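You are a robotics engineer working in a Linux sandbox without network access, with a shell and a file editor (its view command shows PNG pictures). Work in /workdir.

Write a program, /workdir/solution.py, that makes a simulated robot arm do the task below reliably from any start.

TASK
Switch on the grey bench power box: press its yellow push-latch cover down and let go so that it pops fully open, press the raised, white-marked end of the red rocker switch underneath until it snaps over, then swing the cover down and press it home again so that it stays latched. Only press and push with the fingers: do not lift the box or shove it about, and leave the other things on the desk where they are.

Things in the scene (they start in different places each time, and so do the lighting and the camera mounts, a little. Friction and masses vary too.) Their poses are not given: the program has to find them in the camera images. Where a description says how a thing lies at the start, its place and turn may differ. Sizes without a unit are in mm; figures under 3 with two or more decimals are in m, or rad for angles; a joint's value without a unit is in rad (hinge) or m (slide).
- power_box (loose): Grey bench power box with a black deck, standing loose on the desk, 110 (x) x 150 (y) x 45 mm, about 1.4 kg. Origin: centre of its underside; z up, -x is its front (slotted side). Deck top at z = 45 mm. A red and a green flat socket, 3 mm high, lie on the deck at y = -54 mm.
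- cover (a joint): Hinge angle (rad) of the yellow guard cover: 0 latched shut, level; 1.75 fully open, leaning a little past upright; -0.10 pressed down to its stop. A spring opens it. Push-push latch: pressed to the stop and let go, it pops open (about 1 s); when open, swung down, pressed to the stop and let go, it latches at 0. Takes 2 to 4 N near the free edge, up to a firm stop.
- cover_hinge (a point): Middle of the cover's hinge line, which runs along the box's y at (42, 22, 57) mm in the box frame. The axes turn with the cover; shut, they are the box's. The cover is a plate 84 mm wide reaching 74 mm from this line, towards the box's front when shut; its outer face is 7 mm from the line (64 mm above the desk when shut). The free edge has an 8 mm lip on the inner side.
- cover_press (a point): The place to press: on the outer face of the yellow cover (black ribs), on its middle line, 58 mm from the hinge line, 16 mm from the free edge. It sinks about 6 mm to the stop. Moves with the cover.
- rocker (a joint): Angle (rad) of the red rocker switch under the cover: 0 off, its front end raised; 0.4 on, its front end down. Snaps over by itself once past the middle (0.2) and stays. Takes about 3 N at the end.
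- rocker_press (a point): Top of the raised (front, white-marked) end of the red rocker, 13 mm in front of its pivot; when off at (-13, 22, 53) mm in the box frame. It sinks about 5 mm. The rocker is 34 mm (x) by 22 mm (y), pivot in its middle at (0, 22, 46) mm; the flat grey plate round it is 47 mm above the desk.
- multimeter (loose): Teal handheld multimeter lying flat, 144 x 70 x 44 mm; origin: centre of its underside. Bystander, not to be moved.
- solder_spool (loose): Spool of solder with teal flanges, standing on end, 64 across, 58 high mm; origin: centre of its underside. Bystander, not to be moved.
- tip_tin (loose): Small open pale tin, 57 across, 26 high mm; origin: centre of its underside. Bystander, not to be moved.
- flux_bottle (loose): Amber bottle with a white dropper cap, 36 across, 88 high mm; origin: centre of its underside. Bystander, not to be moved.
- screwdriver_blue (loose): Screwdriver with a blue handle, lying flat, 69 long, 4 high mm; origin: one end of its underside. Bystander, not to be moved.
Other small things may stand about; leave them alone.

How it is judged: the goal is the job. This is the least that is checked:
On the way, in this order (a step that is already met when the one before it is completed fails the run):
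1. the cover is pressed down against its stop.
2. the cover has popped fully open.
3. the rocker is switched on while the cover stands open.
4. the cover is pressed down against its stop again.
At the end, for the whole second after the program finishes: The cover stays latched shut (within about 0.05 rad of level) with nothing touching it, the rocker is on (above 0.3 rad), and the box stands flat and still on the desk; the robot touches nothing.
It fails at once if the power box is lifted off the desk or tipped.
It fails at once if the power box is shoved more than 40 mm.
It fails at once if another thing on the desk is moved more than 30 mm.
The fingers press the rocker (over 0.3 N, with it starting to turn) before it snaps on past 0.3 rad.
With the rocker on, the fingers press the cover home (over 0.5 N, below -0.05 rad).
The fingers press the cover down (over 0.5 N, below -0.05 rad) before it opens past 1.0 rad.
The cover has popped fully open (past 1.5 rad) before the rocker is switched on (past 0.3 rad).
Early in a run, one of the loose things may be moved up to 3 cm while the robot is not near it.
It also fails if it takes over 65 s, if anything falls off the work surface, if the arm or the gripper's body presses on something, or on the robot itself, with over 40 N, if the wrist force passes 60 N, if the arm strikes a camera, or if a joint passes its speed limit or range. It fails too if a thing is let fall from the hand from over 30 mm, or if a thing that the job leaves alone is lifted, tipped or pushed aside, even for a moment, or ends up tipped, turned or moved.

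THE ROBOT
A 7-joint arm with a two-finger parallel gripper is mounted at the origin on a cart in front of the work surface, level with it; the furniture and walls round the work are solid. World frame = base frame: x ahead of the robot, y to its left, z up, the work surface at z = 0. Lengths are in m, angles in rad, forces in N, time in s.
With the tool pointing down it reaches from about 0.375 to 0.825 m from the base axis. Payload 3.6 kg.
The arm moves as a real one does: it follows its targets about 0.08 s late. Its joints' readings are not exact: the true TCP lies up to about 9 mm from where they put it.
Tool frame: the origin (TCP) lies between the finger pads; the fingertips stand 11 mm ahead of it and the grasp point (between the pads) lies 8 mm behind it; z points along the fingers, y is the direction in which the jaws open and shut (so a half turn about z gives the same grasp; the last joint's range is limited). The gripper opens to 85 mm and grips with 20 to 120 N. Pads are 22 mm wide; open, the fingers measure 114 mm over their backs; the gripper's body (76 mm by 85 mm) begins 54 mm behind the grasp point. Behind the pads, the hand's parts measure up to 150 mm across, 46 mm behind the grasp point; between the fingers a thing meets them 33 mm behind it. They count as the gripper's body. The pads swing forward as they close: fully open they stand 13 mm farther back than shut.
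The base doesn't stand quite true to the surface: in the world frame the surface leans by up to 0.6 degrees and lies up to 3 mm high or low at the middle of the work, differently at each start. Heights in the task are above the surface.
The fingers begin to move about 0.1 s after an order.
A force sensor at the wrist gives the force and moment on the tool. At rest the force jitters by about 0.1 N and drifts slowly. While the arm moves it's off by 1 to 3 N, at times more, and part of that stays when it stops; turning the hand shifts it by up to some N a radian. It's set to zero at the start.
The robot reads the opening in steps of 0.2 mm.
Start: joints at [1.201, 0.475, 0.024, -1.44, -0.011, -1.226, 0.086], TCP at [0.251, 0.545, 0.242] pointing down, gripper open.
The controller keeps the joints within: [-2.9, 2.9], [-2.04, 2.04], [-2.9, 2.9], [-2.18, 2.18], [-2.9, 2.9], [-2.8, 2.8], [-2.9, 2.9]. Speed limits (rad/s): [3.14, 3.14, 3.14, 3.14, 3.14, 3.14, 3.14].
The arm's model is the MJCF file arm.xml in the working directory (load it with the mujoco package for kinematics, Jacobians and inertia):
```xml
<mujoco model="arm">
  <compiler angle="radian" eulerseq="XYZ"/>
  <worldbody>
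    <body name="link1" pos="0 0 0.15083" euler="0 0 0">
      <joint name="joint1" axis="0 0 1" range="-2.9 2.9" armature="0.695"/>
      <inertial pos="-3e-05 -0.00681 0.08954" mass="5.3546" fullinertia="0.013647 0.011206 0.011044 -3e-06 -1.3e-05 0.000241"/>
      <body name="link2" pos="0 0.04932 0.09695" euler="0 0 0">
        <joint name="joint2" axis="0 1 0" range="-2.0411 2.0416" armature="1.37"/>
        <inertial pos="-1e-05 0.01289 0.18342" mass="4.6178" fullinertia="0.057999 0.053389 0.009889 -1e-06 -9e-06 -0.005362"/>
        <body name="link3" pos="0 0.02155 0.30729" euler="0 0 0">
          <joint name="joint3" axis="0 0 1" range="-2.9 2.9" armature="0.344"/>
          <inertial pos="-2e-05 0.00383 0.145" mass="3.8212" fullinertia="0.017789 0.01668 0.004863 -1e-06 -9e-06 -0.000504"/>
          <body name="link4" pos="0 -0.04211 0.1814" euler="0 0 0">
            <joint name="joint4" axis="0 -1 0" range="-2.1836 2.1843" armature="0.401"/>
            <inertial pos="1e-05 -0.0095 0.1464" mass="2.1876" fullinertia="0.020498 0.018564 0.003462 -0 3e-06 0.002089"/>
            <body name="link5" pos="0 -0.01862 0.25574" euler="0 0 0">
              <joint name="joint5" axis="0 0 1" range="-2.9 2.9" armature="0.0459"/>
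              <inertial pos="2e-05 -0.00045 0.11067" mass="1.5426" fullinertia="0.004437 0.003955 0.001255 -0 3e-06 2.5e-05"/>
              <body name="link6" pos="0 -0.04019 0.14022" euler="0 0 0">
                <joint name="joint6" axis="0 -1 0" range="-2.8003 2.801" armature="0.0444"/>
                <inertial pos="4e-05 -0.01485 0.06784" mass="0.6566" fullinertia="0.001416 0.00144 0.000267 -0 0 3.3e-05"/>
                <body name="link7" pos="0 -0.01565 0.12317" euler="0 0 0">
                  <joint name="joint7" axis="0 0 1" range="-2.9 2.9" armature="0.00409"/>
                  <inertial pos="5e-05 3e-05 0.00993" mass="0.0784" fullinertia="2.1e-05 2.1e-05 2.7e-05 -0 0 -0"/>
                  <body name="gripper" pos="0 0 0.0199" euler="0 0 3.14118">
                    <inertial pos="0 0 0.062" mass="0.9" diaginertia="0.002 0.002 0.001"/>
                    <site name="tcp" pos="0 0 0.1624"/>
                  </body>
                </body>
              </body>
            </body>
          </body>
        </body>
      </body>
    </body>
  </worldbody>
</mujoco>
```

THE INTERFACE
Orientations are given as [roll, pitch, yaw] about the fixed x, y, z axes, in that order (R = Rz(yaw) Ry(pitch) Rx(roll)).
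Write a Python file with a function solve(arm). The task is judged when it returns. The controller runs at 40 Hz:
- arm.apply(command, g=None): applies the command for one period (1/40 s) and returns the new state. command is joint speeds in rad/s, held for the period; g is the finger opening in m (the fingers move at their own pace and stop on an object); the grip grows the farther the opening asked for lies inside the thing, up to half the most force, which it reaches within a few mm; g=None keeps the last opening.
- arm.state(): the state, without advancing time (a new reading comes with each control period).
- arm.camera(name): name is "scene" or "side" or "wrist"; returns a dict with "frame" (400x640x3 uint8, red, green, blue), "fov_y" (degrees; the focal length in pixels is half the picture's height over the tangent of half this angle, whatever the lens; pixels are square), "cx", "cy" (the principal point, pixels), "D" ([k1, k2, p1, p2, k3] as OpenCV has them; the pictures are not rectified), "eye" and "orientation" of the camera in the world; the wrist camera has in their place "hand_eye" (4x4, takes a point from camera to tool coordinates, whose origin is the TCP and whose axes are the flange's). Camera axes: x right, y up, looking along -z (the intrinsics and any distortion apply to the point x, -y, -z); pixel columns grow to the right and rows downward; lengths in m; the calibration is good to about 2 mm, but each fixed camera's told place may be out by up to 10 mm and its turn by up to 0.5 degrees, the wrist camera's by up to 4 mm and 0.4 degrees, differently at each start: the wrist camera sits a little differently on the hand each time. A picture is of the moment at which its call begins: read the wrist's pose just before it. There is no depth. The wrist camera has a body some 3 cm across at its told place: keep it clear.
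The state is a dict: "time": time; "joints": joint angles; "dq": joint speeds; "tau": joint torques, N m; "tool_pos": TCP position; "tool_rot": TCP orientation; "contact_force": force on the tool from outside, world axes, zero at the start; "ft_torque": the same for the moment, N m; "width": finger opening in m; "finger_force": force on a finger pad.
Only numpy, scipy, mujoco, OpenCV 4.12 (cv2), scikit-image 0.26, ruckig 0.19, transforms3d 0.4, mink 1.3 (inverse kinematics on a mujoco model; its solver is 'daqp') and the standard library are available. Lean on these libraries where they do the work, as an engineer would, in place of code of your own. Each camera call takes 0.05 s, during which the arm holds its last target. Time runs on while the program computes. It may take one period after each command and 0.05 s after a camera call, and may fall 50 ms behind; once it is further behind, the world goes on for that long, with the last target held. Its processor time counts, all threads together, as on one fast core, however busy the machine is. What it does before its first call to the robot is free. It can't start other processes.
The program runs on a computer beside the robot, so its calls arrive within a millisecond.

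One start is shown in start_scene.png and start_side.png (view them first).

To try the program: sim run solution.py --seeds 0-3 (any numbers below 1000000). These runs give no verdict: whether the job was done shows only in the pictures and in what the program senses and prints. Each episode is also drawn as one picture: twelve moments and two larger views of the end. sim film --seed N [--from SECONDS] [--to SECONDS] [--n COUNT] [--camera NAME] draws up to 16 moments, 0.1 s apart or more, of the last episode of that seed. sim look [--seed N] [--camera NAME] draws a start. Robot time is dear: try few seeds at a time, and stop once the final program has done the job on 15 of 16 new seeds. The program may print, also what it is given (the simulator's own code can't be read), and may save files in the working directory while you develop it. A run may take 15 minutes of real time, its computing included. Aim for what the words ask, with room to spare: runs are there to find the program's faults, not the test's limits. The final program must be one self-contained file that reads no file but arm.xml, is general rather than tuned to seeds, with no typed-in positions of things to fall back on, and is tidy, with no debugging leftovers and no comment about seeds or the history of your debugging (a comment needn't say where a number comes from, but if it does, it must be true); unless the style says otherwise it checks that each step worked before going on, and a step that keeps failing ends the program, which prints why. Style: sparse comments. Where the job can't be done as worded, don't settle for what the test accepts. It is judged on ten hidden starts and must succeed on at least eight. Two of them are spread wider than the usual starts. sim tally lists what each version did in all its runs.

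View /workdir/start_scene.png

View /workdir/start_side.png

```bash
cd /workdir; ls -la; sim --help; sim run --help; sim look --help; sim film --help; nproc; python -V
```

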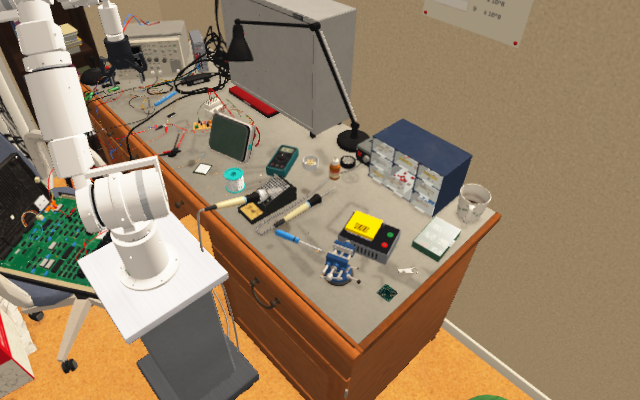

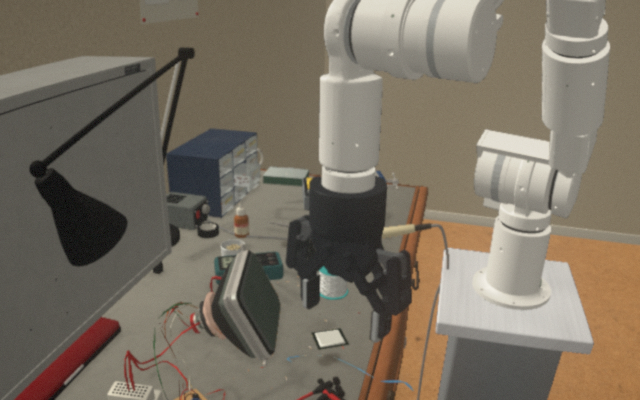

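```text
total 776
drwxr-xr-x  3 agent agent   4096 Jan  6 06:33 .
drwxr-xr-x 23 root  root    4096 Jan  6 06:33 ..
-rw-r--r--  1 agent agent   2422 Jan  1  1970 arm.xml
drwxr-xr-x  2 agent agent   4096 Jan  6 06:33 pics
-rw-r--r--  1 agent agent 394244 Jan  1  1970 start_scene.png
-rw-r--r--  1 agent agent 377993 Jan  1  1970 start_side.png
usage: sim [-h] {run,look,film,tally} ...

positional arguments:
  {run,look,film,tally}

options:
  -h, --help            show this help message and exit
usage: sim run [-h] [--seeds SEEDS] [--film] program

positional arguments:
  program

options:
  -h, --help     show this help message and exit
  --seeds SEEDS
  --film
usage: sim look [-h] [--seed SEED] [--camera CAMERA]

options:
  -h, --help       show this help message and exit
  --seed SEED
  --camera CAMERA
usage: sim film [-h] [--seed SEED] [--from START] [--to STOP] [--n N]
                [--camera CAMERA]

options:
  -h, --help       show this help message and exit
  --seed SEED
  --from START
  --to STOP
  --n N
  --camera CAMERA
4
Python 3.13.15
```

```bash
cd /workdir; for s in 1 2 3 4 5 6 7 8; do sim look --seed $s --camera scene; done; sim look --seed 1 --camera wrist; ls pics; sim tally
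```

```text
picture: /workdir/pics/look_1.png
picture: /workdir/pics/look_2.png
picture: /workdir/pics/look_3.png
picture: /workdir/pics/look_4.png
picture: /workdir/pics/look_5.png
picture: /workdir/pics/look_6.png
picture: /workdir/pics/look_7.png
picture: /workdir/pics/look_8.png
picture: /workdir/pics/look_9.png
look_1.png
look_2.png
look_3.png
look_4.png
look_5.png
look_6.png
look_7.png
look_8.png
look_9.png
no runs yet
```

```bash
cd /workdir; python -c "
import cv2,numpy as np
I=[cv2.imread(f'pics/look_{i}.png') for i in range(1,10)]
print([i.shape for i in I])
cv2.imwrite('m.png',np.vstack([np.hstack(I[i:i+3]) for i in (0,3,6)]))"
```

View /workdir/m.png

```text
[(400, 640, 3), (400, 640, 3), (400, 640, 3), (400, 640, 3), (400, 640, 3), (400, 640, 3), (400, 640, 3), (400, 640, 3), (400, 640, 3)]
```

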